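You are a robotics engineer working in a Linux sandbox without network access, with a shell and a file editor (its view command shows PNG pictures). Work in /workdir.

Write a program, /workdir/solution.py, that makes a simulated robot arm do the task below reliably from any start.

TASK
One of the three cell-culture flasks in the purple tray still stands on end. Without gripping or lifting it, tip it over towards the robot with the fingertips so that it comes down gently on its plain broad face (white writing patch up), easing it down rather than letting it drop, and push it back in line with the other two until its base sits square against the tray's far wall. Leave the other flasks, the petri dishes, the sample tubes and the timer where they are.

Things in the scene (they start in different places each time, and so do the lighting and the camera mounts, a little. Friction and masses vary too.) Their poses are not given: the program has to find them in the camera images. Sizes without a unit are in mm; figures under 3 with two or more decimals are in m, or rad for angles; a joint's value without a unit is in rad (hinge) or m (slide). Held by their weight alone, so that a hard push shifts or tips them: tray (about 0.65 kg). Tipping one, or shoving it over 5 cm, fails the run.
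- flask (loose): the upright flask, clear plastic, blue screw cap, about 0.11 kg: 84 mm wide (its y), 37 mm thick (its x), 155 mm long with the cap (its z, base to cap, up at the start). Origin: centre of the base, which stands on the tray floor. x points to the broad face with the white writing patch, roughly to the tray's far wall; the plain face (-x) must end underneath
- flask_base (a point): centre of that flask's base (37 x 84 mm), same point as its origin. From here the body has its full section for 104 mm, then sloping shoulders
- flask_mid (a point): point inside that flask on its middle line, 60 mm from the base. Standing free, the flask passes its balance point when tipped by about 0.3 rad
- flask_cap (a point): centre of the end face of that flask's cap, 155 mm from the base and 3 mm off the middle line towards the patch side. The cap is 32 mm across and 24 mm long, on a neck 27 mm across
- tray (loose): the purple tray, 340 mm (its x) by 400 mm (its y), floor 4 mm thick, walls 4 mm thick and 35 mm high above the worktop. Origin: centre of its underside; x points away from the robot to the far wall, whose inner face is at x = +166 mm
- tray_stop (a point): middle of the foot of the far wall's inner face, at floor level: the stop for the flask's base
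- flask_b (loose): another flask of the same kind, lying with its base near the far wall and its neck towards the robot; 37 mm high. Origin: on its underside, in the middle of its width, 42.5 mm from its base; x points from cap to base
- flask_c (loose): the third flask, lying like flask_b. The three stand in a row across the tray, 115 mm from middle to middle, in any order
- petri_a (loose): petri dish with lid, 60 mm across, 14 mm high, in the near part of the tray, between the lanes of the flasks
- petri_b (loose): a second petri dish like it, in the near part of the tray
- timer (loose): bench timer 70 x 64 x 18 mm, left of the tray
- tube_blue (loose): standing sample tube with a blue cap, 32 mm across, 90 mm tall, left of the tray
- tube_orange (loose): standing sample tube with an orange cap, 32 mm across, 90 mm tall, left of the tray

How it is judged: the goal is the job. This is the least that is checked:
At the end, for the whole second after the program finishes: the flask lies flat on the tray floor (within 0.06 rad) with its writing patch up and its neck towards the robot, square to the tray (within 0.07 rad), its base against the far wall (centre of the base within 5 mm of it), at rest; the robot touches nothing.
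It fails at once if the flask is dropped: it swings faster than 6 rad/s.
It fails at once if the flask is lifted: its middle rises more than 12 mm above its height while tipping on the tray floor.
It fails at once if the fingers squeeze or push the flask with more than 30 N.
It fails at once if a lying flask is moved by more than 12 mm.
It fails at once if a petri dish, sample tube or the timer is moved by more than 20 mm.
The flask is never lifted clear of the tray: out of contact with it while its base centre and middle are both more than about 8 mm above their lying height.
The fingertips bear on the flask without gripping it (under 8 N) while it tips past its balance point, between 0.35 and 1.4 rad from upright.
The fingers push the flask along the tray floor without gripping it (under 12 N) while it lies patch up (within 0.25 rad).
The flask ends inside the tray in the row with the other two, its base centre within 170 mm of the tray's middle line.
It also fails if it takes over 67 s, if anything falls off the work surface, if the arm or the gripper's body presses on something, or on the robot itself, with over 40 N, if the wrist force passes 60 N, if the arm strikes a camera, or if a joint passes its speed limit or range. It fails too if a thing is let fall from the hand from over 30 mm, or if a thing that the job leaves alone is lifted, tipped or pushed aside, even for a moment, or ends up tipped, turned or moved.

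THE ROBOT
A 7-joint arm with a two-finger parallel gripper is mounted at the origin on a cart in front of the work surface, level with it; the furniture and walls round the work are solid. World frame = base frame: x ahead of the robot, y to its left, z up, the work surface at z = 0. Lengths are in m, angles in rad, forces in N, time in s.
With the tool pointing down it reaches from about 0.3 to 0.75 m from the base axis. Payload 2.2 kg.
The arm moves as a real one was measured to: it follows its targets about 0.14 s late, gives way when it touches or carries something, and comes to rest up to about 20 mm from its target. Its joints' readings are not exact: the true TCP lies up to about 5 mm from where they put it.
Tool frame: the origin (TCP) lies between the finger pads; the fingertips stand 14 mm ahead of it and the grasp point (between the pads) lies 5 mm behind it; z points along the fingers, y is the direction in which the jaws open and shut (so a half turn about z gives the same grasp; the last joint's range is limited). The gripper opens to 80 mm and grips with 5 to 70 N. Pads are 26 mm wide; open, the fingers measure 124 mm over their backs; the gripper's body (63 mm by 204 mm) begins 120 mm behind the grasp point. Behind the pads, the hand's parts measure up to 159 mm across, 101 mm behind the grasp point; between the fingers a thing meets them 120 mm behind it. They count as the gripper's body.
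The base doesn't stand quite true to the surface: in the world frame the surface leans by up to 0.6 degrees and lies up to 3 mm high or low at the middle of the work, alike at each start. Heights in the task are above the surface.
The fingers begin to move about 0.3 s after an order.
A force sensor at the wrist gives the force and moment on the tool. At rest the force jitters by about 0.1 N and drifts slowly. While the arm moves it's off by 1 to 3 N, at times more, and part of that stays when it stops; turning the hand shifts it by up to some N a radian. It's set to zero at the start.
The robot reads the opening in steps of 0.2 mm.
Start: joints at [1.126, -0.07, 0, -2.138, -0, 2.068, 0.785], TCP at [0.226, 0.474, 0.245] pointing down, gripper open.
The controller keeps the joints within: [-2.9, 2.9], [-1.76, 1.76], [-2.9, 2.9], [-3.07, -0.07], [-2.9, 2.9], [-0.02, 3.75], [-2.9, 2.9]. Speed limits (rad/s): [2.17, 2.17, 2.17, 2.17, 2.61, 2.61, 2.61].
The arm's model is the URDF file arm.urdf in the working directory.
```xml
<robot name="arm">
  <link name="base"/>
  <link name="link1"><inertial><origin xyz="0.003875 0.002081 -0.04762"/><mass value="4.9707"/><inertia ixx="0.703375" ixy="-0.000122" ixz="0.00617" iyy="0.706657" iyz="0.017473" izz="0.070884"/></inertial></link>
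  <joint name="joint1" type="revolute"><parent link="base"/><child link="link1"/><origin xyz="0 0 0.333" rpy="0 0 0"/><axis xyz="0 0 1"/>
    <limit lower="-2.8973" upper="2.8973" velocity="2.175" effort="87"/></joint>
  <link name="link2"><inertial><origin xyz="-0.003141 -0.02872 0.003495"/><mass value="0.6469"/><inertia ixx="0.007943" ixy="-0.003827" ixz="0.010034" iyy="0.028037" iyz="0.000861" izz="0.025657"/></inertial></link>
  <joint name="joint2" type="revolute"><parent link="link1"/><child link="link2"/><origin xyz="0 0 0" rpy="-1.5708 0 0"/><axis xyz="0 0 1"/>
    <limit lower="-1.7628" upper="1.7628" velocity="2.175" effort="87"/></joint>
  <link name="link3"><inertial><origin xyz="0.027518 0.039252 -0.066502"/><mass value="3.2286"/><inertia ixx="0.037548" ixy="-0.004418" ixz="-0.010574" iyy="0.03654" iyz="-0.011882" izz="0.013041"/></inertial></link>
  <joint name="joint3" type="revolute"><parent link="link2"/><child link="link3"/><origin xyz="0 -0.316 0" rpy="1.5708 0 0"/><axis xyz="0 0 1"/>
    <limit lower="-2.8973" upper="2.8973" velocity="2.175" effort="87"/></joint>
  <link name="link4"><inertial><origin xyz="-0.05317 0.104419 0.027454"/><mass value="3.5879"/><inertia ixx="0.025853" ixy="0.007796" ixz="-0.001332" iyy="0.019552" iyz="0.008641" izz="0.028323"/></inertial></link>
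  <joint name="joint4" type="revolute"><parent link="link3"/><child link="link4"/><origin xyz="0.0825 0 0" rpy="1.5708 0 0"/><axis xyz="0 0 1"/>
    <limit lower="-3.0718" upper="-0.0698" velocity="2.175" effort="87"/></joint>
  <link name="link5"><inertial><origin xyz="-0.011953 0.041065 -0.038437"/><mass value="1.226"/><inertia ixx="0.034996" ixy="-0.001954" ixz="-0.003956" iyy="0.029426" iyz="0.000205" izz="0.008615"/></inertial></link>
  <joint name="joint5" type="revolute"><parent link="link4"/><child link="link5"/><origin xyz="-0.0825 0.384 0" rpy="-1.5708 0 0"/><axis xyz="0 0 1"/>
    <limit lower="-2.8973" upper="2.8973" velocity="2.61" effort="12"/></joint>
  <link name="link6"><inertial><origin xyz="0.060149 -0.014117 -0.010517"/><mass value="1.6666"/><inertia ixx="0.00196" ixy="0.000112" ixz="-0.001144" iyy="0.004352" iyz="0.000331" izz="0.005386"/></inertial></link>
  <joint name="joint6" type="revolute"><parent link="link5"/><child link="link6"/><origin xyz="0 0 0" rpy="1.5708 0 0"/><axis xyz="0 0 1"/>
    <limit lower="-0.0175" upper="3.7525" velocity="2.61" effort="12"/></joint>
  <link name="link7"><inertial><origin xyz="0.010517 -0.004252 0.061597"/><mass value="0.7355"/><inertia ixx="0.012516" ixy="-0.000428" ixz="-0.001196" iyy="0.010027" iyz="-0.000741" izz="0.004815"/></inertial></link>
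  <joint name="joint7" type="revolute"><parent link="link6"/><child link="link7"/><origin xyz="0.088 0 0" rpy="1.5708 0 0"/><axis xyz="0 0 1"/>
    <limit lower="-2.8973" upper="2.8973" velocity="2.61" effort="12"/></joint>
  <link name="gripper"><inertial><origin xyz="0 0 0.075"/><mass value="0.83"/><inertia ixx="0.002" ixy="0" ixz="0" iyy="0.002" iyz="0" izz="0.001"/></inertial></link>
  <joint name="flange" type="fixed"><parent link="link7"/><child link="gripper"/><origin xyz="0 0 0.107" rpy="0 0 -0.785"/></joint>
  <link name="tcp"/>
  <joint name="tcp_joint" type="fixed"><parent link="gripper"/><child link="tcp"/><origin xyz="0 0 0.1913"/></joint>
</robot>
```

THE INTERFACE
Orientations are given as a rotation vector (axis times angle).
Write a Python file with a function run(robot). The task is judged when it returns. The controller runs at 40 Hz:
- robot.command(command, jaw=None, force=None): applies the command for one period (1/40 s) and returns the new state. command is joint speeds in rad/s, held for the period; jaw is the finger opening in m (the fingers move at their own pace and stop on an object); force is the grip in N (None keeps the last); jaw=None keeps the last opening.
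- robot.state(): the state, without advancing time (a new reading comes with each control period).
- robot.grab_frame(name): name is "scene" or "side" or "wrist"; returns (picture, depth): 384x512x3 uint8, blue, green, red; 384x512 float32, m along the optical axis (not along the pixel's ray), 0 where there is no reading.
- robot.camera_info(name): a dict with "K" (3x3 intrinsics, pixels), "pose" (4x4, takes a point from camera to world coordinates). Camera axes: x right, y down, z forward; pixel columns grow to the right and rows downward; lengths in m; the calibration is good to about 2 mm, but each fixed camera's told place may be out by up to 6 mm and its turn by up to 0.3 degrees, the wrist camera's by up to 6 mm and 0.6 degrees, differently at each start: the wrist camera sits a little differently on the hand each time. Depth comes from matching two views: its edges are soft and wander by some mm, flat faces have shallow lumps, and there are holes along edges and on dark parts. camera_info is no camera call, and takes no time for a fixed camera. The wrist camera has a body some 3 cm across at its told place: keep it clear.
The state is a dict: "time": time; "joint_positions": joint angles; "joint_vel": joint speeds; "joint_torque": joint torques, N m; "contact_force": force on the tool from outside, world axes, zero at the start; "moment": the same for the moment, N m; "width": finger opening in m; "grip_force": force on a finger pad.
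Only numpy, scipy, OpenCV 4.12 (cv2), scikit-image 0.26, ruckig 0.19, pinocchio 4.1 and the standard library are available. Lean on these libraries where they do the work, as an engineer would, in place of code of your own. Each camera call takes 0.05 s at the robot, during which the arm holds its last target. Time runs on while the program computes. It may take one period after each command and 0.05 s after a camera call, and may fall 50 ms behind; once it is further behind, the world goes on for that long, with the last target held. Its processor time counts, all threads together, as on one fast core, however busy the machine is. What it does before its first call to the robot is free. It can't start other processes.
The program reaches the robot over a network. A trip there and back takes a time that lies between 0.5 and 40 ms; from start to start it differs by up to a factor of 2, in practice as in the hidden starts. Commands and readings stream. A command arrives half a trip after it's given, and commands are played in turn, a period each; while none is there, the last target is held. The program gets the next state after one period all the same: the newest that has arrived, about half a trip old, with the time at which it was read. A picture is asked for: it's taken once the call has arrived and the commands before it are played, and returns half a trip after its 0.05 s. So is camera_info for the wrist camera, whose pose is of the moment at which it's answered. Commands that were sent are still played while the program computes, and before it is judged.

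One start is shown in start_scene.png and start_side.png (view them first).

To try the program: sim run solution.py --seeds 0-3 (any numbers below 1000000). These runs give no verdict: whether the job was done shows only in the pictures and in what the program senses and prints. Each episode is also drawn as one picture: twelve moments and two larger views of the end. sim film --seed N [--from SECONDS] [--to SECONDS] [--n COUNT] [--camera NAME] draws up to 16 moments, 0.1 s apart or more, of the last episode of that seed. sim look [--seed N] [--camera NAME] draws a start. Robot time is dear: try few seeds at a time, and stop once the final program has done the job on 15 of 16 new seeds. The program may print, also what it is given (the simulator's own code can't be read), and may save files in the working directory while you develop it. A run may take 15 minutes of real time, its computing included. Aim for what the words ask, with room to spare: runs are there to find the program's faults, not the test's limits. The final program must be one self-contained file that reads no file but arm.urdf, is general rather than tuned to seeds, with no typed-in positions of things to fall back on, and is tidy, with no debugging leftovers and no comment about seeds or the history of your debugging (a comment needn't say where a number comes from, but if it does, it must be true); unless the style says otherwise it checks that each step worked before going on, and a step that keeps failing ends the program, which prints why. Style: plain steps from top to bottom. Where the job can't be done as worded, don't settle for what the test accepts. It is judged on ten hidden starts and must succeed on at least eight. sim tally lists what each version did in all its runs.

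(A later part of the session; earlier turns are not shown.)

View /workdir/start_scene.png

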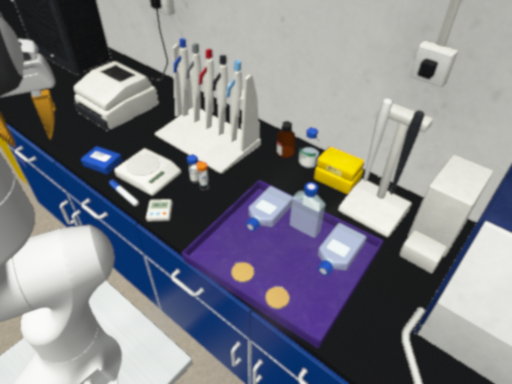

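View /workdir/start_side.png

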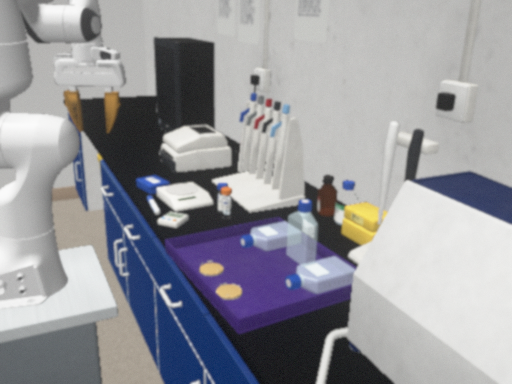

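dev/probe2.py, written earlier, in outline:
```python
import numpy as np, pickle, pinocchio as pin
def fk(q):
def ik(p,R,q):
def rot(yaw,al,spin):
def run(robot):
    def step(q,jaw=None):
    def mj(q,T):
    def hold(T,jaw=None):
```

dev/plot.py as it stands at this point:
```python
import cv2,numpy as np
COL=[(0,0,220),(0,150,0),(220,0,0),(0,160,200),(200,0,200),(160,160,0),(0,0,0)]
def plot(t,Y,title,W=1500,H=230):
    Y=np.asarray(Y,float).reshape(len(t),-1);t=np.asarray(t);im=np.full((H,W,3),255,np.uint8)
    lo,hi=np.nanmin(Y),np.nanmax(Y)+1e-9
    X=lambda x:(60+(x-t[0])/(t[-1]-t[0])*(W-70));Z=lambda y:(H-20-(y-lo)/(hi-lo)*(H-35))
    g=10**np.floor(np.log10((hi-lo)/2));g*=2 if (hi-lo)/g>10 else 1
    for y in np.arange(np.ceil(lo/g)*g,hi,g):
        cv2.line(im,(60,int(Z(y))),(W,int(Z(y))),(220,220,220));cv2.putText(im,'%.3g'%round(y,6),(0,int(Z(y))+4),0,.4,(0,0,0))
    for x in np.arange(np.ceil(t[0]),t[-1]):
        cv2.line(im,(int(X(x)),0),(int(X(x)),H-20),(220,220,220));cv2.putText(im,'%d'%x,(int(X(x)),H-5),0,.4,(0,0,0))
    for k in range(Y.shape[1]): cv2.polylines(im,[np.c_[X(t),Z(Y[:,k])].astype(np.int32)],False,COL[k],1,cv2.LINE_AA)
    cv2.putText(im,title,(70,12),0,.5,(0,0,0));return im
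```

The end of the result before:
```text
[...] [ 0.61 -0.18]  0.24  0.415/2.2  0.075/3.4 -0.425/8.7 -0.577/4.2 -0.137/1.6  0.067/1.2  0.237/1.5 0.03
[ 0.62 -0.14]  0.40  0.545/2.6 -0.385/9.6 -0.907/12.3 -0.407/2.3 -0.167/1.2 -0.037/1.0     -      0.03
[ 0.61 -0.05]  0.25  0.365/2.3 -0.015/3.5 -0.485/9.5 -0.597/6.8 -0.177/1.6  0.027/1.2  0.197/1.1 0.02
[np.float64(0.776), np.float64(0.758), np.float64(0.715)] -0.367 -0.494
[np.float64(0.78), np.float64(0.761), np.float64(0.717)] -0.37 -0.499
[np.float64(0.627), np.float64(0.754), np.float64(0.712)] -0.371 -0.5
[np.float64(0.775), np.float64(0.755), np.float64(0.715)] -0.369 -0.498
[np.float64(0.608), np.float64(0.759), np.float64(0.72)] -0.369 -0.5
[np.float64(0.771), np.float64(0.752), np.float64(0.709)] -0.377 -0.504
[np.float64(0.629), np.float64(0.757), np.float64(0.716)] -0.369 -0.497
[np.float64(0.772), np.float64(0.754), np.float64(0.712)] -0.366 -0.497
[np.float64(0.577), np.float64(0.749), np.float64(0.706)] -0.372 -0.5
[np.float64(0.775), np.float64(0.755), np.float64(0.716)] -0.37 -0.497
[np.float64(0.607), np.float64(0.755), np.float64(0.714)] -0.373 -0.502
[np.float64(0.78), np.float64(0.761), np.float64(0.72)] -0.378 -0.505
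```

```bash
cd /workdir; cat > dev/ik3.py <<'E'
exec(open('dev/ik2.py').read().split('rng=')[0])
S=np.array([0,0,.333])
def solve(goal,q,sw):
    reach=goal.translation-S;n=pin.exp3(sw*reach/np.linalg.norm(reach))@np.cross(UP,reach);n/=np.linalg.norm(n)
    for _ in range(60):
        now=A.pose(q)
        e=np.r_[goal.translation-now.translation,pin.log3(goal.rotation@now.rotation.T),n@(S-A.data.oMi[4].translation)]
        if abs(e).max()<1e-5:return q
        J=np.vstack([A.jacobian(q,'tcp'),n@A.jacobian(q,'link4')[:3]])
        d=J.T@np.linalg.solve(J@J.T+1e-6*np.eye(7),e);q=q+d*min(1,.3/abs(d).max())
q0=np.array([1.126, -0.07, 0, -2.138, -0, 2.068, 0.785])
for sw in (.7,.8,.9,1.,1.1):
  rng=np.random.default_rng(0);QQ=[];V=[];EL=[];PP=[];W=[];Q2=[]
  for n in range(200):
    ty=rng.uniform(-.2,.2);c=np.array([rng.uniform(.49,.535),rng.uniform(-.17,-.03),.006]);lane=rng.choice([-.115,0,.115])
    piv=c+heading(ty)*rng.uniform(.088,.108)+heading(ty+np.pi/2)*lane;yaw=ty+rng.uniform(-.06,.06)
    q=solve(pin.SE3(hand_rotation(ty,.25,np.pi/2),piv-.1*heading(ty)+.2*UP),np.array([-1.4,.8,1.2,-2.3,-1,2.3,0]),sw);Q=[]
    PP.append([A.pose(q0+t*(q-q0)).translation for t in np.linspace(0,1,9)]);ql=q
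    for th in np.linspace(0,1.5,16):
        q=solve(hand(piv,yaw,th,.75),q,sw);Q.append(q);EL.append(A.data.oMi[4].translation.copy());W.append(A.data.oMi[6].translation.copy())
    for p in (piv-.05*heading(ty)+.17*UP,piv-.18*heading(ty)+.01*UP,piv-.09*heading(ty)+.01*UP):Q2.append(solve(pin.SE3(hand_rotation(ty,0,0),p),ql,sw))
    QQ+=Q;V.append(abs(np.diff(Q,axis=0)).max()*10)
  print(sw,np.min(QQ,0),np.max(QQ,0),max(V),'\n elbow',np.min(EL,0),np.max(EL,0),'wrist',np.min(W,0),'\n push',np.min(Q2,0),np.max(Q2,0),ql)
  if sw==.9:print(np.min(PP,0).T,np.max(PP,0).T,sep='\n')
E
python3 dev/ik3.py
```

```text
Traceback (most recent call last):
  File "/workdir/dev/ik3.py", line 20, in <module>
    q=solve(hand(piv,yaw,th,.75),q,sw);Q.append(q);EL.append(A.data.oMi[4].translation.copy());W.append(A.data.oMi[6].translation.copy())
  File "/workdir/dev/ik3.py", line 6, in solve
    now=A.pose(q)
  File "/workdir/dev/base.py", line 34, in pose
    pin.framesForwardKinematics(self.model, self.data, q)
    ~~~~~~~~~~~~~~~~~~~~~~~~~~~^^^^^^^^^^^^^^^^^^^^^^^^^^
Boost.Python.ArgumentError: Python argument types in
    None.framesForwardKinematics(Model, Data, NoneType)
did not match C++ signature:
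    framesForwardKinematics(pinocchio::ModelTpl<double, 0, pinocchio::JointCollectionDefaultTpl> model, pinocchio::DataTpl<double, 0, pinocchio::JointCollectionDefaultTpl> {lvalue} data, Eigen::MatrixBase<Eigen::Matrix<double, -1, 1, 0, -1, 1> > q)
```

```bash
cd /workdir; sed -i 's/reach=goal.translation-S/reach=goal.translation-.3*goal.rotation[:,2]-S/' dev/ik3.py; python3 dev/ik3.py
```

```text
0.7 [-2.17  0.63  0.81 -2.79 -3.13  2.29 -2.19] [-1.03  0.83  1.71 -1.81  0.2   3.34  1.35] 17.849311551685428 
 elbow [-0.05 -0.27  0.51] [ 0.18 -0.14  0.59] wrist [ 0.22 -0.39  0.22] 
 push [-1.9   0.66  0.96 -2.65 -1.13  1.93  0.62] [-0.92  0.81  1.64 -1.72 -0.71  2.41  1.85] [-2.23  0.71  1.93 -2.46 -0.86  2.26 -0.38]
0.8 [-2.19  0.73  0.87 -2.81 -2.81  2.22 -1.22] [-1.07  0.86  1.7  -1.8  -0.79  3.26  1.27] 4.153755594135122 
 elbow [-0.07 -0.28  0.5 ] [ 0.18 -0.16  0.57] wrist [ 0.21 -0.36  0.21] 
 push [-1.94  0.76  1.04 -2.64 -1.2   1.88  0.67] [-0.98  0.89  1.66 -1.71 -0.8   2.32  1.89] [-2.17  0.8   1.91 -2.45 -0.95  2.19 -0.32]
0.9 [-2.21  0.83  0.95 -2.82 -2.71  2.14 -0.99] [-1.09  0.93  1.7  -1.79 -0.9   3.17  1.2 ] 2.8260598537550696 
 elbow [-0.09 -0.29  0.48] [ 0.19 -0.18  0.54] wrist [ 0.21 -0.35  0.21] 
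 push [-1.98  0.85  1.12 -2.63 -1.27  1.82  0.71] [-1.02  0.97  1.67 -1.7  -0.89  2.23  1.93] [-2.13  0.9   1.89 -2.44 -1.03  2.12 -0.27]
[[ 0.23  0.28  0.31  0.32  0.32  0.34  0.38  0.43  0.47]
 [ 0.47  0.39  0.3   0.2   0.12  0.05 -0.04 -0.15 -0.28]
 [ 0.25  0.16  0.09  0.05  0.03  0.03  0.06  0.12  0.21]]
[[0.23 0.32 0.39 0.44 0.48 0.51 0.54 0.56 0.56]
 [0.47 0.41 0.35 0.29 0.25 0.22 0.2  0.16 0.08]
 [0.25 0.19 0.14 0.1  0.08 0.07 0.09 0.13 0.21]]
1.0 [-2.24  0.92  1.02 -2.84 -2.63  2.06 -0.9 ] [-1.1   1.02  1.7  -1.78 -1.    3.08  1.13] 2.2184994678681003 
 elbow [-0.11 -0.3   0.46] [ 0.19 -0.2   0.52] wrist [ 0.2  -0.34  0.21] 
 push [-2.    0.95  1.19 -2.63 -1.33  1.76  0.75] [-1.06  1.05  1.7  -1.69 -0.98  2.14  1.96] [-2.08  0.99  1.88 -2.43 -1.1   2.04 -0.23]
1.1 [-2.27  1.01  1.07 -2.85 -2.59  1.98 -0.85] [-1.11  1.1   1.7  -1.77 -1.09  2.99  1.07] 1.8760647883763992 
 elbow [-0.12 -0.31  0.44] [ 0.2  -0.21  0.5 ] wrist [ 0.19 -0.33  0.21] 
 push [-2.03  1.04  1.26 -2.62 -1.39  1.7   0.78] [-1.09  1.14  1.72 -1.68 -1.06  2.05  1.98] [-2.05  1.09  1.88 -2.42 -1.17  1.95 -0.19]
```

```bash
cd /workdir; cat > solution.py <<'E'
"""Lay the upright culture flask down in its tray and push it back to the far wall.

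The fingers stand loosely in front of and behind the cap. The far finger tips the flask over
its balance point, the near finger carries it down to the tray floor and slides out from under
it. The hand then turns and pushes the end of the cap with the sides of its fingertips.
"""
import cv2
import numpy as np
import pinocchio as pin
from scipy.interpolate import CubicSpline

DT = 1 / 40
TIME_LIMIT = 67.0
UP = np.array([0.0, 0.0, 1.0])

# Flask. Points on it are (height over the plain face, distance from the base).
FLASK_LENGTH, FLASK_WIDTH, FLASK_THICKNESS, BODY_LENGTH = 0.155, 0.084, 0.037, 0.104
CAP_CENTRE = (0.0215, FLASK_LENGTH)
CAP_RIM = (0.0055, FLASK_LENGTH)  # the point that rests on the near finger

# Tray. The wall's height is over the tray floor.
TRAY_SIZE = np.array([0.340, 0.400])
WALL_HEIGHT, WALL_THICKNESS = 0.031, 0.004

# Fingers, in the tool frame.
FINGERTIP, FINGER_ROOT, FINGER_SIDE = 0.014, -0.110, 0.013
OPEN, PUSH_OPENING = 0.080, 0.010

# Tipping. The hand leans back far enough for the near pad to carry the cap like a ramp and
# for the far finger to stay above the lying flask.
CAP_DEPTH = 0.020  # of the cap's rim behind the fingertip
FLOOR_CLEARANCE = 0.004  # of the near pad's lower edge
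TILTS, LEANS, OPENINGS, RIM_OFFSETS = np.array([
    # flask's tilt, hand's lean, finger opening, cap's rim from the middle of the jaws
    [0.00, 0.30, 0.054, 0.0160],
    [0.20, 0.30, 0.037, 0.0160],
    [0.45, 0.40, 0.038, 0.0190],
    [1.25, 0.75, OPEN, OPEN / 2],
]).T

# Colours, as HSV ranges.
PURPLE = (122, 95, 30), (145, 255, 255)
BLUE = (98, 110, 50), (119, 255, 255)
PALE = (0, 0, 110), (180, 85, 255)


class StepFailed(Exception):
    """A step did not work; the message says why."""


def require(condition, reason):
    if not condition:
        raise StepFailed(reason)


# ---------------------------------------------------------------- geometry

def level_frame(origin, yaw):
    return pin.SE3(pin.rpy.rpyToMatrix(0.0, 0.0, yaw), np.asarray(origin, float))


def shift(x=0.0, y=0.0, z=0.0, yaw=0.0):
    return level_frame([x, y, z], yaw)


def yaw_of(frame):
    return np.arctan2(frame.rotation[1, 0], frame.rotation[0, 0])


def seen_from(frame, points):
    return (points - frame.translation) @ frame.rotation


def hand(position, lean=0.0, spin=0.0):
    """Hand pointing down, its wrist leant towards -x; at spin 0 the jaws open along y."""
    rotation = pin.rpy.rpyToMatrix(0.0, -lean, 0.0) @ pin.rpy.rpyToMatrix(np.pi, 0.0, spin)
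    return pin.SE3(rotation, np.asarray(position, float))


def eased(seconds):
    """Progress from 0 to 1, one value per control period, starting and ending at rest."""
    t = np.linspace(0.0, 1.0, round(seconds / DT) + 1)[1:]
    return t * t * (3 - 2 * t)


def fit_linear(inputs, values, tolerance, what):
    """Offset and slopes of values over inputs, leaving out the outliers."""
    design = np.column_stack([np.ones(len(values)), inputs])
    good = np.ones(len(values), bool)
    for factor in (8, 4, 2, 1, 1, 1):
        require(good.sum() >= 20, f"cannot see {what}")
        fit = np.linalg.lstsq(design[good], values[good], rcond=None)[0]
        good = np.abs(design @ fit - values) < factor * tolerance
    return fit


# ---------------------------------------------------------------- arm

class Arm:
    """Moves the hand along paths, making up for the arm's lag and joint friction."""

    # The arm's response, from fits to its recorded motion.
    JOINT_STIFFNESS = np.diag([40.0, 30, 50, 25, 35, 25, 10])
    JOINT_DAMPING = np.diag([4.5, 6, 5.5, 5, 3, 2, 1])
    HAND_STIFFNESS = np.diag([400.0, 400, 400, 15, 15, 15])
    HAND_DAMPING = np.diag([36.0, 36, 36, 2, 2, 2])
    FRICTION = np.array([0.74, 1.15, 0.68, 0.8, 0.97, 0.45, 0.34])

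    # The elbow is swung out to the right, which keeps the wrist in range as the hand leans.
    SWIVEL = 1.0
    ELBOW_OUT = np.array([-1.4, 0.8, 1.2, -2.3, -1.0, 2.3, 0.0])
    WRIST_TO_TCP = 0.3

    def __init__(self, robot):
        self.robot = robot
        self.model = pin.buildModelFromUrdf("arm.urdf")
        self.data = self.model.createData()
        self.state = robot.state()
        self.wanted = np.array(self.state["joint_positions"])  # newest point of the path
        self.due = self.wanted  # the point before it, which the readings should show
        self.target = self.wanted  # what the arm's own controller is aiming at
        self.integral = np.zeros(7)
        self.direction = np.zeros(7)
        self.force = np.zeros(3)  # smoothed wrist force

    def pose(self, q):
        pin.framesForwardKinematics(self.model, self.data, q)
        return self.data.oMf[self.model.getFrameId("tcp")].copy()

    def tcp(self):
        return self.pose(np.array(self.state["joint_positions"]))

    def jacobian(self, q, link):
        return pin.computeFrameJacobian(self.model, self.data, q, self.model.getFrameId(link),
                                        pin.LOCAL_WORLD_ALIGNED)

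    def solve(self, goal, q, swivel=SWIVEL):
        """Joint angles near q that put the hand at goal with the elbow swung out by swivel."""
        shoulder = self.model.jointPlacements[1].translation
        reach = goal.translation - self.WRIST_TO_TCP * goal.rotation[:, 2] - shoulder
        reach /= np.linalg.norm(reach)
        normal = pin.exp3(swivel * reach) @ np.cross(UP, reach)
        for _ in range(60):
            now = self.pose(q)
            error = np.r_[goal.translation - now.translation,
                          pin.log3(goal.rotation @ now.rotation.T),
                          normal @ (shoulder - self.data.oMi[4].translation)]
            if np.abs(error).max() < 1e-7:
                break
            jac = np.vstack([self.jacobian(q, "tcp"), normal @ self.jacobian(q, "link4")[:3]])
            change = jac.T @ np.linalg.solve(jac @ jac.T + 1e-6 * np.eye(7), error)
            q = q + change * min(1.0, 0.3 / np.abs(change).max())
        room = np.minimum(q - self.model.lowerPositionLimit, self.model.upperPositionLimit - q)
        require(np.abs(error).max() < 1e-4 and room.min() > 0.08, "a pose is out of reach")
        return q

    def step(self, q, jaw=None):
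        """One control period along a path whose next point is q."""
        error = self.due - self.state["joint_positions"]
        speed = (q - self.wanted) / DT
        self.due, self.wanted = self.wanted, q
        self.integral = np.clip(self.integral + 3.0 * error * DT, -0.08, 0.08)
        self.direction = np.clip(self.direction + np.clip(speed / 0.012, -0.5, 0.5), -1, 1)
        jac = self.jacobian(q, "gripper")
        stiffness = self.JOINT_STIFFNESS + jac.T @ self.HAND_STIFFNESS @ jac
        damping = self.JOINT_DAMPING + jac.T @ self.HAND_DAMPING @ jac
        lead = np.linalg.solve(stiffness, damping @ speed + self.FRICTION * self.direction)
        command = np.clip((q + lead + 0.5 * error + self.integral - self.target) / DT, -1.7, 1.7)
        self.target = self.target + command * DT
        self.state = self.robot.command(command, jaw, 5.0)
        self.force = self.force + 0.25 * (self.state["contact_force"] - self.force)

    def hold(self, seconds):
        for _ in range(round(seconds / DT)):
            self.step(self.wanted)

    def reach(self, goal, jaw=None):
        self.step(self.solve(goal, self.wanted), jaw)

    def move(self, goal, seconds, jaw=None, until=lambda: False):
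        """Straight line to goal. Returns whether the condition stopped it on the way."""
        start = self.pose(self.wanted)
        turn = pin.log3(goal.rotation @ start.rotation.T)
        for t in eased(seconds):
            self.reach(pin.SE3(pin.exp3(t * turn) @ start.rotation,
                               (1 - t) * start.translation + t * goal.translation), jaw)
            if until():
                return True
        return False

    def swing_out(self, goal, seconds):
        """From the start posture to goal, swinging the elbow out while the hand stays high."""
        start = self.pose(self.wanted)
        halfway = pin.SE3.Interpolate(start, goal, 0.5)
        halfway.translation = (start.translation + goal.translation) / 2 + 0.08 * UP
        last = self.solve(goal, self.ELBOW_OUT)
        middle = self.solve(halfway, last, self.SWIVEL / 2)
        path = CubicSpline([0.0, 0.5, 1.0], [self.wanted, middle, last])
        for t in eased(seconds):
            self.step(path(t))

    def feels(self, newtons):
        """A condition that holds once the wrist force has changed this much from now."""
        before = self.force
        return lambda: np.linalg.norm(self.force - before) > newtons


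# ---------------------------------------------------------------- vision

class View:
    """One picture, with the world position of each pixel (NaN where there is no depth)."""

    def __init__(self, robot, camera, mount_error=np.zeros(3)):
        self.picture, depth = robot.grab_frame(camera)
        info = robot.camera_info(camera)
        self.unproject = np.linalg.inv(info["K"])
        self.camera = pin.SE3(np.array(info["pose"])) * shift(*-mount_error)
        self.depth = np.where(depth > 0, depth, np.nan)
        pixels = np.indices(depth.shape)[::-1].transpose(1, 2, 0)
        self.points = self.camera.translation + self.rays(pixels) * self.depth[..., None]

    def rays(self, pixels):
        to_world = self.camera.rotation @ self.unproject
        return pixels @ to_world[:, :2].T + to_world[:, 2]

    def mask(self, colour, zoom=1):
        picture = cv2.resize(self.picture, None, fx=zoom, fy=zoom)
        return cv2.inRange(cv2.cvtColor(picture, cv2.COLOR_BGR2HSV), *colour)

    def outline(self, colour, height):
        """Borders of the broad regions of a colour, cast onto a level plane."""
        zoom = 3
        mask = cv2.morphologyEx(self.mask(colour, zoom), cv2.MORPH_CLOSE, np.ones((7, 7)))
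        mask = cv2.morphologyEx(mask, cv2.MORPH_OPEN, np.ones((25, 25)))
        contours, _ = cv2.findContours(mask, cv2.RETR_LIST, cv2.CHAIN_APPROX_NONE)
        require(contours, "the tray or the flask is not in the wrist camera's picture")
        rays = self.rays((np.vstack(contours)[:, 0] + 0.5) / zoom - 0.5)
        eye = self.camera.translation
        return eye + rays * (height - eye[2]) / rays[:, 2:]


def find_mount_error(view, tcp):
    """Error of the wrist camera's told place, in its own axes, from where it sees the fingers."""
    x, y, z = seen_from(tcp, view.points[view.depth < 0.22]).T
    blades = (z > FINGER_ROOT + 0.02) & (z < -0.01)
    require(blades.sum() > 2000, "the wrist camera cannot see the fingers")
    side = np.median(x[blades & (np.abs(y) > OPEN / 2 + 0.01)])
    pads = blades & (np.abs(x - side + FINGER_SIDE) < 0.008) & (np.abs(y) < OPEN / 2 + 0.01)
    middle = (np.median(y[pads & (y > 0)]) + np.median(y[pads & (y < 0)])) / 2
    root = (z < FINGER_ROOT + 0.01) & (x < side - 0.002) & (np.abs(y - middle - 0.072) < 0.004)
    error = np.array([side - FINGER_SIDE, middle, np.median(z[root]) - FINGER_ROOT])
    require(np.linalg.norm(error) < 0.015, "the fingers are not where the camera expects them")
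    return view.camera.rotation.T @ tcp.rotation @ error


def find_roughly(view):
    """Frame on the worktop under the upright flask's cap, turned like the tray."""
    count, labels, stats, _ = cv2.connectedComponentsWithStats(view.mask(PURPLE))
    require(count > 1, "cannot see the tray")
    largest = labels == 1 + stats[1:, cv2.CC_STAT_AREA].argmax()
    plan = view.points[largest & np.isfinite(view.depth)][:, :2]
    centre, _, degrees = cv2.minAreaRect(plan.astype(np.float32))
    tray = level_frame([*centre, 0.0], np.radians((degrees + 45) % 90 - 45))
    points = seen_from(tray, view.points[np.abs(view.points[..., 2] - FLASK_LENGTH) < 0.025])
    cap = points[np.all(np.abs(points[:, :2]) < TRAY_SIZE / 2, axis=1)]
    require(len(cap) >= 20, "no flask stands upright in the tray")
    return tray * shift(*np.median(cap[:, :2], axis=0))


def find_floor(view, place):
    """Height of the tray floor at a frame that is roughly on it."""
    points = seen_from(place, view.points[view.mask(PURPLE) > 0][::5])
    points = points[(np.abs(points[:, 2]) < 0.02) & (np.hypot(*points[:, :2].T) < 0.15)]
    return place.translation[2] + fit_linear(points[:, :2], points[:, 2], 0.0015, "the tray")[0]


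def find_cap(view, expected, within, reason):
    """Centre of the cap's end face: the white disc in a blue ring near the expected point."""
    contours, tree = cv2.findContours(view.mask(BLUE), cv2.RETR_CCOMP, cv2.CHAIN_APPROX_NONE)
    for i in np.argsort([-cv2.contourArea(contour) for contour in contours]):
        if tree[0, i, 3] < 0 or cv2.contourArea(contours[i]) < 100:
            continue
        disc = cv2.drawContours(np.zeros(view.depth.shape, np.uint8), contours, i, 1, -1) > 0
        ray = view.rays(np.argwhere(disc).mean(axis=0)[::-1])
        centre = view.camera.translation + ray * np.nanmedian(view.depth[disc])
        if np.linalg.norm(centre - expected) < within:
            return centre
    raise StepFailed(reason)


def find_edge(points, guess, half_length, within, what):
    """The guessed frame, moved along x and turned so that its y axis lies on a straight edge."""
    x, y, _ = seen_from(guess, points).T
    near = (np.abs(y) < half_length) & (np.abs(x) < within)
    offset, slope = fit_linear(y[near], x[near], 0.001, what)
    return guess * shift(x=offset, yaw=-np.arctan(slope))


def find_hinge(view, rough):
    """Frame in the middle of the upright flask's near bottom edge, x towards its patch."""
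    cap = find_cap(view, rough.translation + FLASK_LENGTH * UP, 0.045, "cannot see the cap")
    floor = find_floor(view, rough)
    foot = level_frame([cap[0], cap[1], floor], yaw_of(rough)) * shift(x=-CAP_CENTRE[0])
    edge = find_edge(view.outline(PURPLE, floor), foot, 0.032, 0.012, "the flask's foot")
    return level_frame([cap[0], cap[1], floor], yaw_of(edge)) * shift(x=-CAP_CENTRE[0])


def find_wall(view, place):
    """Frame at the foot of the far wall's inner face, ahead of a frame on the tray floor."""
    x, y, _ = seen_from(place, view.outline(PURPLE, place.translation[2] + WALL_HEIGHT)).T
    farthest_first = np.argsort(-x)
    _, firsts = np.unique(np.round(y[farthest_first] / 0.002), return_index=True)
    rim = farthest_first[firsts]
    rim = rim[np.abs(x[rim] - np.median(x[rim])) < 0.04]
    offset, slope = fit_linear(y[rim], x[rim], 0.001, "the far wall")
    return place * shift(x=offset - WALL_THICKNESS, yaw=-np.arctan(slope))


def find_lying(view, guess):
    """Frame on the tray floor under the lying flask's base, x from its cap to its base."""
    outline = view.outline(PALE, guess.translation[2] + FLASK_THICKNESS)
    sides = [find_edge(outline, guess * shift(-BODY_LENGTH / 2, y, yaw=np.pi / 2), 0.038, 0.014,
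                       "the lying flask") for y in (-FLASK_WIDTH / 2, FLASK_WIDTH / 2)]
    middle = pin.SE3.Interpolate(*sides, 0.5) * shift(yaw=-np.pi / 2)
    base = find_edge(outline, middle * shift(BODY_LENGTH / 2), 0.03, 0.025, "the flask's base")
    base = middle * shift(x=seen_from(middle, base.translation)[0])
    x, y, z = seen_from(base, view.points.reshape(-1, 3)).T
    top = (np.abs(x + BODY_LENGTH / 2) < 0.04) & (np.abs(y) < 0.03)
    require(top.any() and abs(np.median(z[top]) - FLASK_THICKNESS) < 0.006,
            "the flask does not lie flat")
    return base


# ---------------------------------------------------------------- steps

def tilted(point, tilt):
    """Place of a point of the flask in the hinge frame, when it is tipped by tilt."""
    return pin.rpy.rpyToMatrix(0.0, -tilt, 0.0) @ [point[0], 0.0, point[1]]


def cradle(tilt):
    """Hand pose in the hinge frame, with the fingers either side of the tilted flask's cap."""
    at_rim = hand(tilted(CAP_RIM, tilt), np.interp(tilt, TILTS, LEANS), np.pi / 2)
    return at_rim * shift(y=np.interp(tilt, TILTS, RIM_OFFSETS), z=CAP_DEPTH - FINGERTIP)


def tip(arm, hinge, start, end, seconds):
    """Lead the cap along its arc from one tilt to another."""
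    blocked = arm.feels(8.0)
    for tilt in start + eased(seconds) * (end - start):
        arm.reach(hinge * cradle(tilt), np.interp(tilt, TILTS, OPENINGS))
        require(not blocked(), "the hand met something while tipping the flask")


def lay_down(arm, look, hinge):
    """Ease the upright flask down onto its plain face. Returns the frame under its base."""
    def cap_error(tilt, reason):
        view = look()
        expected = hinge * tilted(CAP_CENTRE, tilt)
        return view, find_cap(view, expected, 0.02, reason) - expected

    # Lower the open fingers round the cap.
    arm.move(hinge * shift(z=0.04) * cradle(0.0), 1.5, OPENINGS[0])
    _, error = cap_error(0.0, "the cap is not below the fingers")
    hinge = shift(*error[:2]) * hinge
    require(not arm.move(hinge * cradle(0.0), 1.5, until=arm.feels(4.0)),
            "a finger came down on the flask")

    # The far finger tips the flask over its balance point onto the near finger.
    caught, low = TILTS[-2:]
    tip(arm, hinge, 0.0, caught, 3.5)
    cap_error(caught, "the flask did not tip onto the near finger")

    # The near finger carries it down, until the fingertip is just above the tray floor.
    tip(arm, hinge, caught, low, 5.0)
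    view, error = cap_error(low, "the flask has left the near finger")
    floor = find_floor(view, hinge * shift(x=-FLASK_LENGTH))
    pad_edge = hinge * cradle(low) * np.array([0.0, -OPEN / 2, FINGERTIP])
    rim_height = tilted(CAP_RIM, low)[2] - (pad_edge[2] - floor - FLOOR_CLEARANCE)
    last = np.arccos(rim_height / np.hypot(*CAP_RIM)) + np.arctan2(*CAP_RIM)
    tip(arm, hinge, low, last, 2.5)

    # Drawing the finger back lets the cap slide down the pad until the flask lies.
    clear = hinge * shift(x=-CAP_DEPTH) * cradle(last)
    arm.move(clear, 2.5)
    arm.move(clear * shift(z=-0.02), 0.7)
    arm.move(shift(z=0.08) * arm.pose(arm.wanted), 1.2)
    return shift(*error[:2]) * hinge


def survey(arm, look, guess, seconds):
    """Look down on the lying flask. Returns the frames of its base and of the wall ahead."""
    arm.move(guess * hand([-0.075, 0.02, 0.14]), seconds, OPEN)
    view = look()
    guess = shift(z=find_floor(view, guess) - guess.translation[2]) * guess
    base = find_lying(view, guess)
    return base, find_wall(view, base)


def push_home(arm, base, wall):
    """Push the flask by the end of its cap, steering it square, until it meets the wall."""
    pusher = hand([-FLASK_LENGTH - FINGER_SIDE, 0.0, FINGERTIP + 0.009])
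    arm.move(base * shift(x=-0.008, z=0.05) * pusher, 1.3, PUSH_OPENING)
    arm.hold(0.2)
    require(not arm.move(base * shift(x=-0.008) * pusher, 1.2, until=arm.feels(4.0)),
            "the fingers came down on something behind the cap")
    arm.move(base * pusher, 0.7)

    # The flask turns about its base end, like a trailer being backed.
    gap, _, _ = seen_from(base, wall.translation)
    skew = yaw_of(wall) - yaw_of(base)
    travel = max(gap - 0.006, 0.0)
    blocked = arm.feels(4.0)
    for t in eased(0.5 + travel / 0.025):
        arm.reach(base * shift(x=t * travel, yaw=min(1.25 * t, 1.0) * skew) * pusher)
        require(not blocked(), "the flask is stuck short of the far wall")
    arm.hold(0.2)
    arm.move(wall * shift(x=0.008) * pusher, 2.5, until=arm.feels(1.5))
    arm.move(wall * shift(x=-0.012) * pusher, 0.7)
    arm.move(wall * shift(x=-0.015, z=0.06) * pusher, 0.9)


def do_job(robot):
    arm = Arm(robot)
    mount_error = find_mount_error(View(robot, "wrist"), arm.tcp())

    def look():
        arm.hold(0.4)
        return View(robot, "wrist", mount_error)

    rough = find_roughly(View(robot, "scene"))
    arm.swing_out(rough * hand([-0.12, -0.02, 0.2], 0.25, np.pi / 2), 4.5)
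    hinge = find_hinge(look(), rough)

    base, wall = survey(arm, look, lay_down(arm, look, hinge), 3.0)

    for _ in range(3):
        push_home(arm, base, wall)
        base, wall = survey(arm, look, wall, 1.3)
        gap, _, _ = seen_from(base, wall.translation)
        skew = yaw_of(wall) - yaw_of(base)
        result = f"the flask lies {1000 * gap:.1f} mm from the far wall, {skew:.3f} rad off square"
        if gap < 0.003 and abs(skew) < 0.035:
            return result
        if arm.state["time"] > TIME_LIMIT - 12:
            break
    raise StepFailed(result)


def run(robot):
    try:
        print("Done:", do_job(robot))
    except StepFailed as reason:
        print("Stopped:", reason)
E
cat > dev/sw.py <<'E'
import sys;sys.path.insert(0,'.')
from solution import *
np.set_printoptions(precision=2,suppress=True,linewidth=200)
q0=np.array([1.126, -0.07, 0, -2.138, -0, 2.068, 0.785])
class R:
    def state(s):return {'joint_positions':q0}
rng=np.random.default_rng(0);P=[];V=[];QQ=[];Z=[]
for n in range(100):
    A=Arm(R());Q=[];A.step=lambda q,j=None:Q.append(q)
    ty=rng.uniform(-.2,.2);rough=level_frame([rng.uniform(.49,.535),rng.uniform(-.17,-.03),0],ty)*shift(rng.uniform(.1,.13),rng.choice([-.115,0,.115]))
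    A.swing_out(rough * hand([-0.12, -0.02, 0.2], 0.25, np.pi / 2), 4.5)
    P.append([A.pose(q).translation for q in Q[::10]]);V.append(abs(np.diff(Q,axis=0)).max(0)*40);QQ+=Q;Z+=[A.pose(q).rotation[2,2] for q in Q[::10]]
print(np.min(P,0).T,np.max(P,0).T,np.max(V,0),np.min(QQ,0),np.max(QQ,0),max(Z),sep='\n')
E
python3 dev/sw.py
```

```text
[[ 0.23  0.23  0.23  0.22  0.19  0.18  0.2   0.26  0.31  0.35  0.37  0.39  0.4   0.42  0.44  0.45  0.46  0.47]
 [ 0.47  0.46  0.42  0.36  0.31  0.28  0.26  0.22  0.15  0.08  0.   -0.07 -0.13 -0.18 -0.23 -0.26 -0.29 -0.3 ]
 [ 0.24  0.22  0.17  0.11  0.08  0.1   0.14  0.19  0.25  0.31  0.34  0.37  0.37  0.36  0.33  0.28  0.24  0.21]]
[[0.23 0.23 0.24 0.24 0.24 0.24 0.26 0.3  0.36 0.4  0.43 0.46 0.48 0.51 0.53 0.54 0.55 0.56]
 [0.47 0.47 0.45 0.42 0.39 0.37 0.36 0.34 0.31 0.26 0.21 0.16 0.12 0.09 0.07 0.06 0.06 0.06]
 [0.24 0.23 0.21 0.17 0.14 0.14 0.16 0.2  0.26 0.31 0.36 0.4  0.43 0.42 0.38 0.32 0.26 0.21]]
[2.01 0.55 1.63 0.35 0.4  0.17 0.59]
[-2.57 -0.07  0.   -2.58 -1.2   1.83 -0.95]
[ 1.13  1.04  2.72 -1.96 -0.    2.1   0.78]
-0.8581072961973216
```

```bash
cd /workdir; python3 - <<'E'
s=open('solution.py').read()
a=s.index('    def swing_out');b=s.index('        for t in eased(seconds):\n            self.step(path')
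s=s[:a]+'''    def swing_out(self, goal, seconds):
        """From the start posture to goal. Joints 1 and 3 first turn against each other, so
        that joint 2 then swings the elbow out sideways instead of lowering the hand."""
        turned = self.wanted + [-1.8, 0.1, 1.6, 0.0, 0.0, 0.0, 0.0]
        last = self.solve(goal, self.ELBOW_OUT)
        path = PchipInterpolator([0.0, 0.5, 1.0], [self.wanted, turned, last])
'''+s[b:]
s=s.replace('import CubicSpline','import PchipInterpolator')
open('solution.py','w').write(s)
E
python3 dev/sw.py
cat > dev/rec_tail.py <<'E'

import pickle
_run=run;_ev=[]
def _wrap(name):
    f=globals()[name]
    def g(*a,**k):
        r=f(*a,**k);t=_R.state()['time']
        if name=='find_cap':print('%.1f cap err'%t,np.round((r-a[1])*1e3,1))
        elif isinstance(r,pin.SE3):print('%.1f'%t,name,np.round(r.translation*1e3,1),'%.3f'%yaw_of(r))
        else:print('%.1f'%t,name,np.round(np.array(r)*1e3,1))
        _ev.append((name,t,r));return r
    globals()[name]=g
for n in 'find_mount_error find_roughly find_floor find_cap find_hinge find_wall find_lying'.split():_wrap(n)
_log=[];_fr=[];_step=Arm.step
def step(s,q,jaw=None):
    _step(s,q,jaw);_log.append((s.due,s.state))
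    if SNAP and SNAP[0]<s.state['time']<SNAP[1] and len(_log)%SNAP[2]==0:
        s.robot.grab_frame('wrist');s.robot.camera_info('wrist')
Arm.step=step
class Rec:
    def __init__(s,r):s.r=r;s.command=r.command;s.state=r.state
    def grab_frame(s,n):s.f=s.r.grab_frame(n);return s.f
    def camera_info(s,n):i=s.r.camera_info(n);_fr.append((n,s.f,i,s.r.state()));return i
def run(robot):
    global _R;_R=robot
    try:_run(Rec(robot))
    finally:
        k=int(abs(robot.camera_info('scene')['pose'][0,3])*1e7);print('id',k,'max grip %.1f'%max(s['grip_force'] for q,s in _log))
        r=Rec(robot);r.grab_frame('scene');r.camera_info('scene')
        pickle.dump((_log,_fr,_ev),open('/workdir/dev/r_%d.pkl'%k,'wb'))
SNAP=None
E
cat > dev/show.py <<'E'
import pickle,cv2,numpy as np,sys,glob,os
sys.path.insert(0,'dev')
from probe2 import fk
from plot import plot
f='dev/r_%s.pkl'%sys.argv[1] if len(sys.argv)>1 else max(glob.glob('dev/r_*.pkl'),key=os.path.getmtime)
log,fr,ev=pickle.load(open(f,'rb'));t=[s['time'] for q,s in log]
cv2.imwrite('dev/v.png',np.vstack([plot(t,[fk(q).translation for q,s in log],'p'),plot(t,np.clip([(fk(s['joint_positions']).translation-fk(q).translation)*1e3 for q,s in log],-6,6),'err mm'),plot(t,[s['contact_force'] for q,s in log],'F',H=350),plot(t,[[s['width']*100,s['grip_force']] for q,s in log],'w, grip')]))
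I=[]
for n,(im,d),i,s in fr[2:]:
    im=im.copy();cv2.putText(im,'%.1f'%s['time'],(5,20),0,.7,(0,255,255),2);I.append(im)
while len(I)%4:I.append(0*I[0])
cv2.imwrite('dev/w.png',np.vstack([np.hstack(I[i:i+4]) for i in range(0,len(I),4)]))
E
```

```text
[[ 0.23  0.22  0.21  0.2   0.18  0.17  0.17  0.18  0.23  0.31  0.36  0.39  0.42  0.44  0.45  0.46  0.46  0.47]
 [ 0.47  0.47  0.47  0.47  0.47  0.47  0.47  0.46  0.44  0.41  0.32  0.21  0.1  -0.01 -0.12 -0.2  -0.26 -0.29]
 [ 0.25  0.24  0.24  0.24  0.23  0.23  0.22  0.21  0.21  0.21  0.21  0.2   0.2   0.19  0.19  0.2   0.2   0.2 ]]
[[0.23 0.23 0.23 0.23 0.23 0.23 0.23 0.24 0.27 0.32 0.41 0.48 0.53 0.57 0.58 0.58 0.57 0.57]
 [0.47 0.48 0.48 0.48 0.49 0.49 0.49 0.48 0.46 0.41 0.36 0.3  0.24 0.18 0.14 0.1  0.08 0.07]
 [0.25 0.24 0.24 0.24 0.24 0.23 0.22 0.21 0.21 0.21 0.21 0.22 0.23 0.23 0.23 0.22 0.21 0.2 ]]
[1.12 0.66 1.1  0.28 0.82 0.08 1.19]
[-2.18 -0.07  0.   -2.54 -1.2   1.95 -0.95]
[ 1.13  1.04  1.95 -1.96  0.    2.1   0.79]
-0.9702517309488975
```

```bash
cd /workdir; sed -i 's/-0.02, 0.2\], 0.25/-0.02, 0.22], 0.25/' solution.py; cat solution.py dev/rec_tail.py > dev/rec.py; sim run dev/rec.py --seeds 0; python3 dev/show.py
```

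View /workdir/dev/v.png

View /workdir/dev/w.png

```text
seed 0: ran (29.97 s, 0.36 s of it while the program computed)
  peaks (forces smoothed over 0.04 s; joint_speed as a share of its limit): {'wrist_N': 0.98, 'joint_speed': 0.49}
  printed:
    0.2 find_mount_error [ 2.9  4.  -0.8]
    0.2 find_roughly [639.2 -74.6   0. ] -0.172
    5.2 cap err [14.3 12.9  4.7]
    5.2 find_floor 4.9
    5.2 find_hinge [632.2 -58.9   4.9] -0.132
    7.2 cap err [ 0.4 -1.1  1.2]
    12.7 cap err [-1.5  2.   0.6]
    18.1 cap err [-2.4  2.5  0.4]
    18.1 find_floor 5.4
    28.5 find_floor 5.8
    Stopped: the flask does not lie flat
    id 556720 max grip 0.4
seed 0 drawn, picture: /workdir/pics/film_27_0.png
1 run
```

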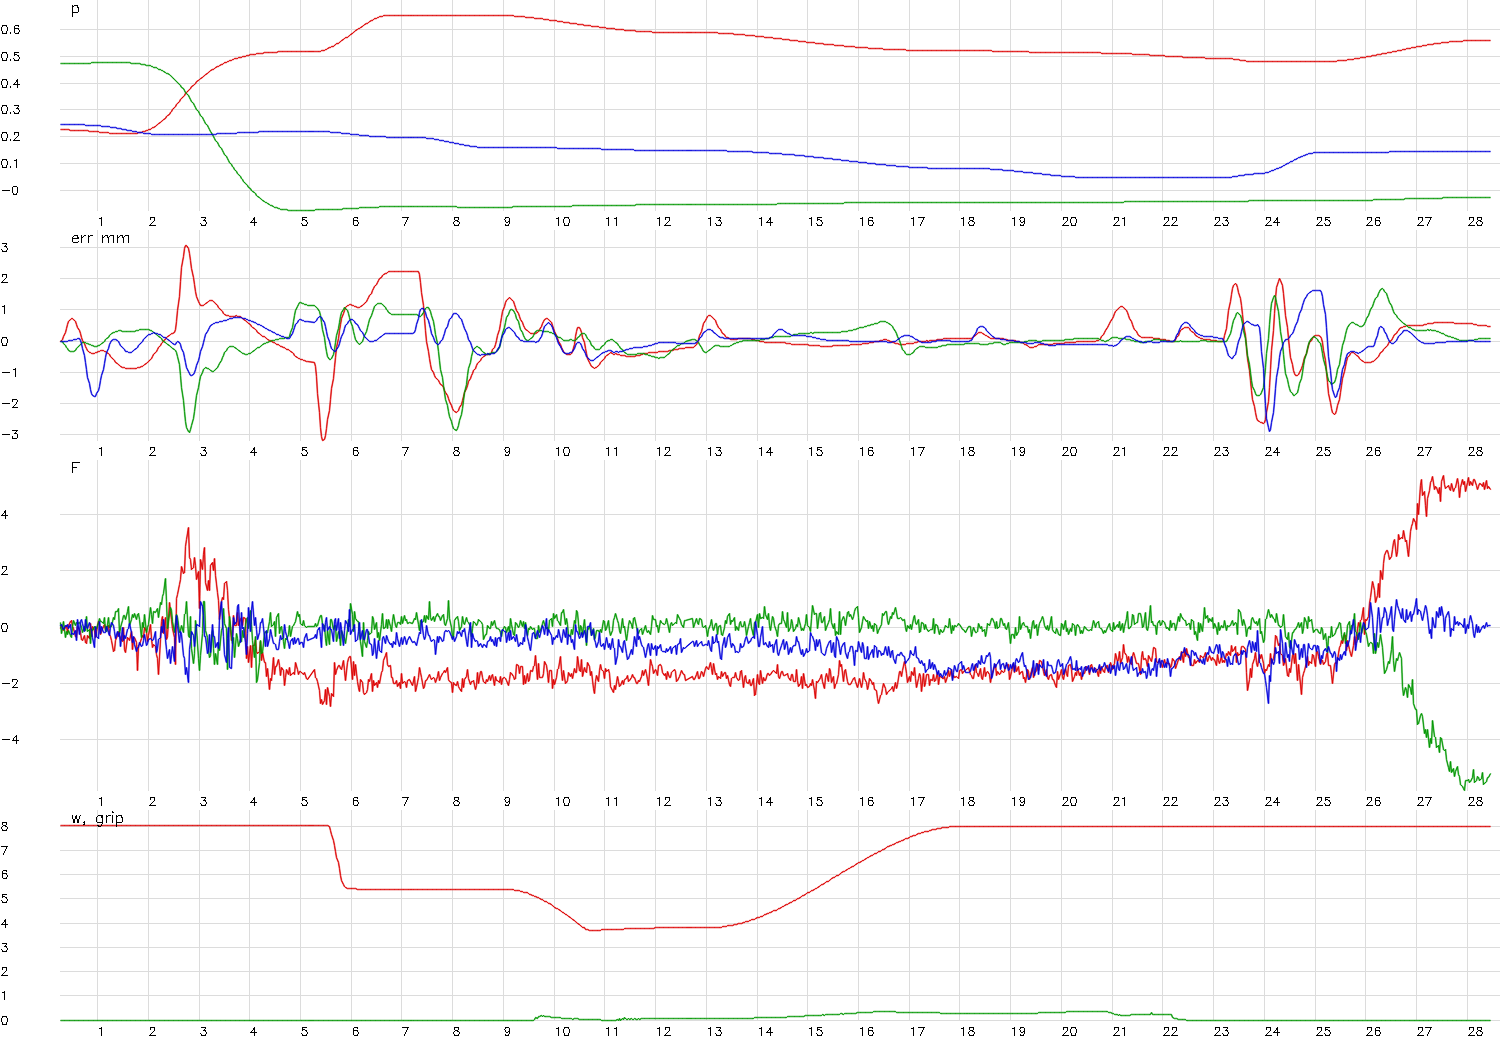

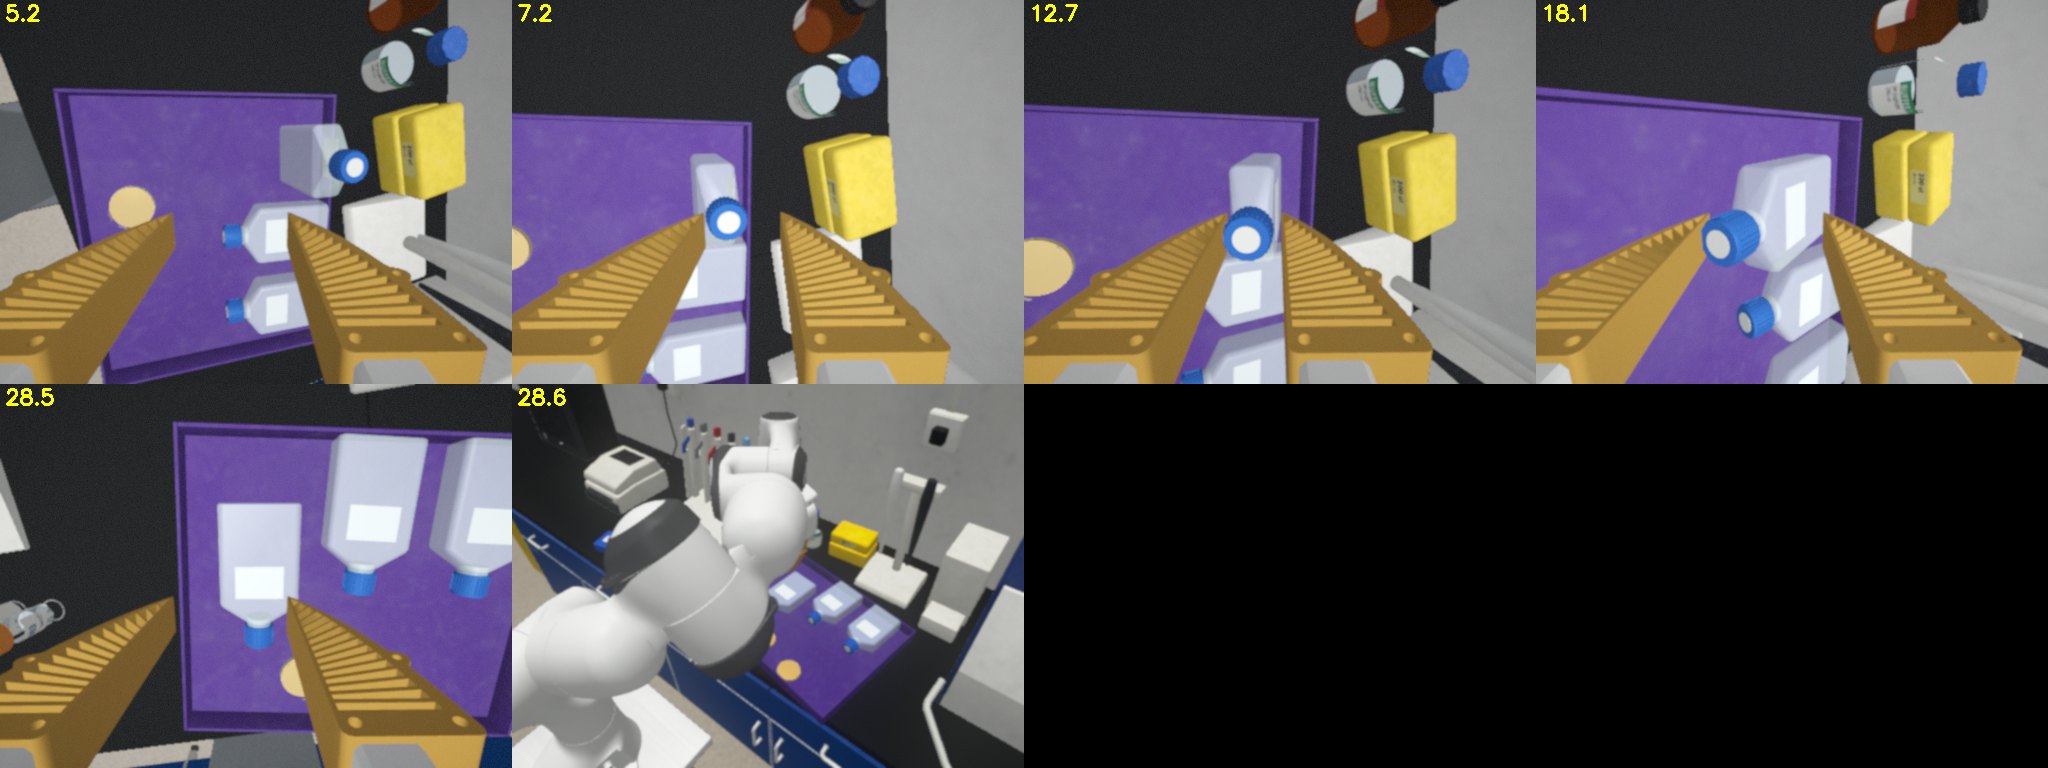

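```bash
cd /workdir; cat > dev/off.py <<'E'
import sys,pickle;sys.path.insert(0,'.');sys.path.insert(0,'dev')
from solution import *
from probe2 import fk
np.set_printoptions(precision=4,suppress=True,linewidth=200)
class Fake:
    def __init__(s,f):s.f=f
    def grab_frame(s,n):return s.f[1]
    def camera_info(s,n):return s.f[2]
def load(k):return pickle.load(open('dev/r_%s.pkl'%k,'rb'))
E
python3 - <<'E'
exec(open('dev/off.py').read())
log,fr,ev=load(556720);v=View(Fake(fr[-2]),'wrist',ev[0][2]);h=[e[2] for e in ev if e[0]=='find_hinge'][0]
x,y,z=seen_from(h,v.points.reshape(-1,3)).T
for a in np.arange(-.17,.08,.01):print('%.2f %.4f'%(a,np.median(z[(abs(x-a)<.004)&(abs(y)<.008)])),end='; ')
print()
o=seen_from(h,v.outline(PALE,.042));o=o[(abs(o[:,1])<.06)&(abs(o[:,0]+.04)<.07)];print(o[::40,:2].T)
for q,s in log[::2]:
    if 20<s['time']<22.6:print('%.2f'%s['time'],seen_from(h,fk(s['joint_positions'])*np.array([0,-.04,.014]))*1e3,'%.3f'%s['grip_force'])
print([(round(s['time'],2),round(s['grip_force'],3)) for q,s in log if 10.5<s['time']<11.6])
E
```

```text
-0.17 0.0038; -0.16 0.0241; -0.15 0.0376; -0.14 0.0382; -0.13 0.0372; -0.12 0.0375; -0.11 0.0378; -0.10 0.0379; -0.09 0.0381; -0.08 0.0384; -0.07 0.0384; -0.06 0.0382; -0.05 0.0380; -0.04 0.0379; -0.03 0.0378; -0.02 0.0378; -0.01 0.0378; 0.00 0.0374; 0.01 0.0009; 0.02 0.0008; 0.03 0.0007; 0.04 0.0007; 0.05 0.0008; 0.06 0.0007; 0.07 0.0187; 
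[[ 0.0029 -0.0091 -0.022  -0.0352 -0.0486 -0.0624 -0.0765 -0.091  -0.1054 -0.1027 -0.0938 -0.0847 -0.0704 -0.0564 -0.0428 -0.0294 -0.0164 -0.0036  0.003   0.0029  0.0029  0.0029  0.0029  0.0029]
 [ 0.0392  0.0419  0.0419  0.042   0.0418  0.0418  0.0419  0.0416  0.0378 -0.03   -0.036  -0.0413 -0.0414 -0.0408 -0.0413 -0.0408 -0.0409 -0.0407 -0.0324 -0.0195 -0.0066  0.0063  0.0192  0.0321]]
20.02 [-138.9392   -0.9633   10.4119] 0.327
20.07 [-139.0647   -0.9527    9.6114] 0.329
20.12 [-139.1778   -0.9461    8.854 ] 0.334
20.18 [-139.2781   -0.9338    8.1442] 0.336
20.23 [-139.3682   -0.9253    7.4841] 0.338
20.27 [-139.4475   -0.9129    6.8802] 0.342
20.32 [-139.517    -0.9047    6.3339] 0.344
20.38 [-139.5769   -0.8968    5.8492] 0.347
20.43 [-139.6279   -0.894     5.4292] 0.350
20.48 [-139.6696   -0.8995    5.0761] 0.353
20.52 [-139.7044   -0.8994    4.7976] 0.354
20.57 [-139.7293   -0.9027    4.5934] 0.355
20.62 [-139.7415   -0.9067    4.4713] 0.356
20.68 [-139.7434   -0.909     4.4317] 0.357
20.73 [-139.7435   -0.9147    4.4319] 0.358
20.77 [-139.7442   -0.9311    4.4302] 0.358
20.82 [-139.7414   -0.9476    4.4293] 0.359
20.88 [-139.7452   -0.95      4.4309] 0.357
20.93 [-139.8024   -0.8989    4.4194] 0.329
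20.98 [-139.8946   -0.8303    4.397 ] 0.289
21.02 [-140.0065   -0.793     4.3836] 0.260
21.07 [-140.1636   -0.7841    4.4023] 0.234
21.12 [-140.3864   -0.7848    4.4597] 0.204
21.18 [-140.6895   -0.7965    4.5438] 0.205
21.23 [-141.1058   -0.8039    4.6201] 0.205
21.27 [-141.6352   -0.8162    4.6643] 0.205
21.32 [-142.2485   -0.8461    4.6698] 0.206
21.38 [-142.9053   -0.8896    4.6502] 0.206
21.43 [-143.583    -0.9339    4.6098] 0.207
21.48 [-144.2461   -0.9738    4.5693] 0.207
21.52 [-144.8858   -0.9969    4.5386] 0.208
21.57 [-145.4961   -1.0114    4.5185] 0.208
21.62 [-146.0824   -1.01      4.5123] 0.208
21.68 [-146.6578   -0.9997    4.512 ] 0.208
21.73 [-147.2291   -0.9848    4.519 ] 0.209
21.77 [-147.8076   -0.9699    4.5266] 0.300
21.82 [-148.443    -0.9456    4.5075] 0.207
21.88 [-149.055    -0.9437    4.5072] 0.210
21.93 [-149.6607   -0.9515    4.5155] 0.209
21.98 [-150.2693   -0.9615    4.5261] 0.210
22.02 [-150.8811   -0.976     4.5321] 0.210
22.07 [-151.4908   -0.9947    4.5368] 0.210
22.12 [-152.0996   -1.0094    4.5362] 0.210
22.18 [-152.7021   -1.0212    4.5318] 0.209
22.23 [-153.2482   -1.0209    4.5716] 0.077
22.27 [-153.6799   -0.9954    4.716 ] 0.041
22.32 [-154.0671   -0.9665    4.893 ] 0.023
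22.38 [-154.4695   -0.9465    5.0358] 0.009
22.43 [-154.9171   -0.939     5.1083] 0.001
22.48 [-155.41     -0.9433    5.1073] 0.000
22.52 [-155.9356   -0.9557    5.048 ] 0.000
22.57 [-156.4703   -0.9703    4.9546] 0.000
[(10.52, 0.039), (10.54, 0.03), (10.57, 0.028), (10.59, 0.025), (10.62, 0.018), (10.64, 0.014), (10.67, 0.016), (10.69, 0.011), (10.72, 0.009), (10.74, 0.01), (10.77, 0.007), (10.79, 0.005), (10.82, 0.005), (10.84, 0.004), (10.87, 0.002), (10.89, 0.001), (10.92, 0.0), (10.94, 0.0), (10.97, 0.0), (10.99, 0.0), (11.02, 0.0), (11.04, 0.0), (11.07, 0.0), (11.09, 0.0), (11.12, 0.0), (11.14, 0.0), (11.17, 0.0), (11.19, 0.0), (11.22, 0.0), (11.24, 0.003), (11.27, 0.0), (11.29, 0.051), (11.32, 0.0), (11.34, 0.053), (11.37, 0.001), (11.39, 0.086), (11.42, 0.011), (11.44, 0.029), (11.47, 0.053), (11.49, 0.021), (11.52, 0.045), (11.54, 0.04), (11.57, 0.032), (11.59, 0.046)]
```

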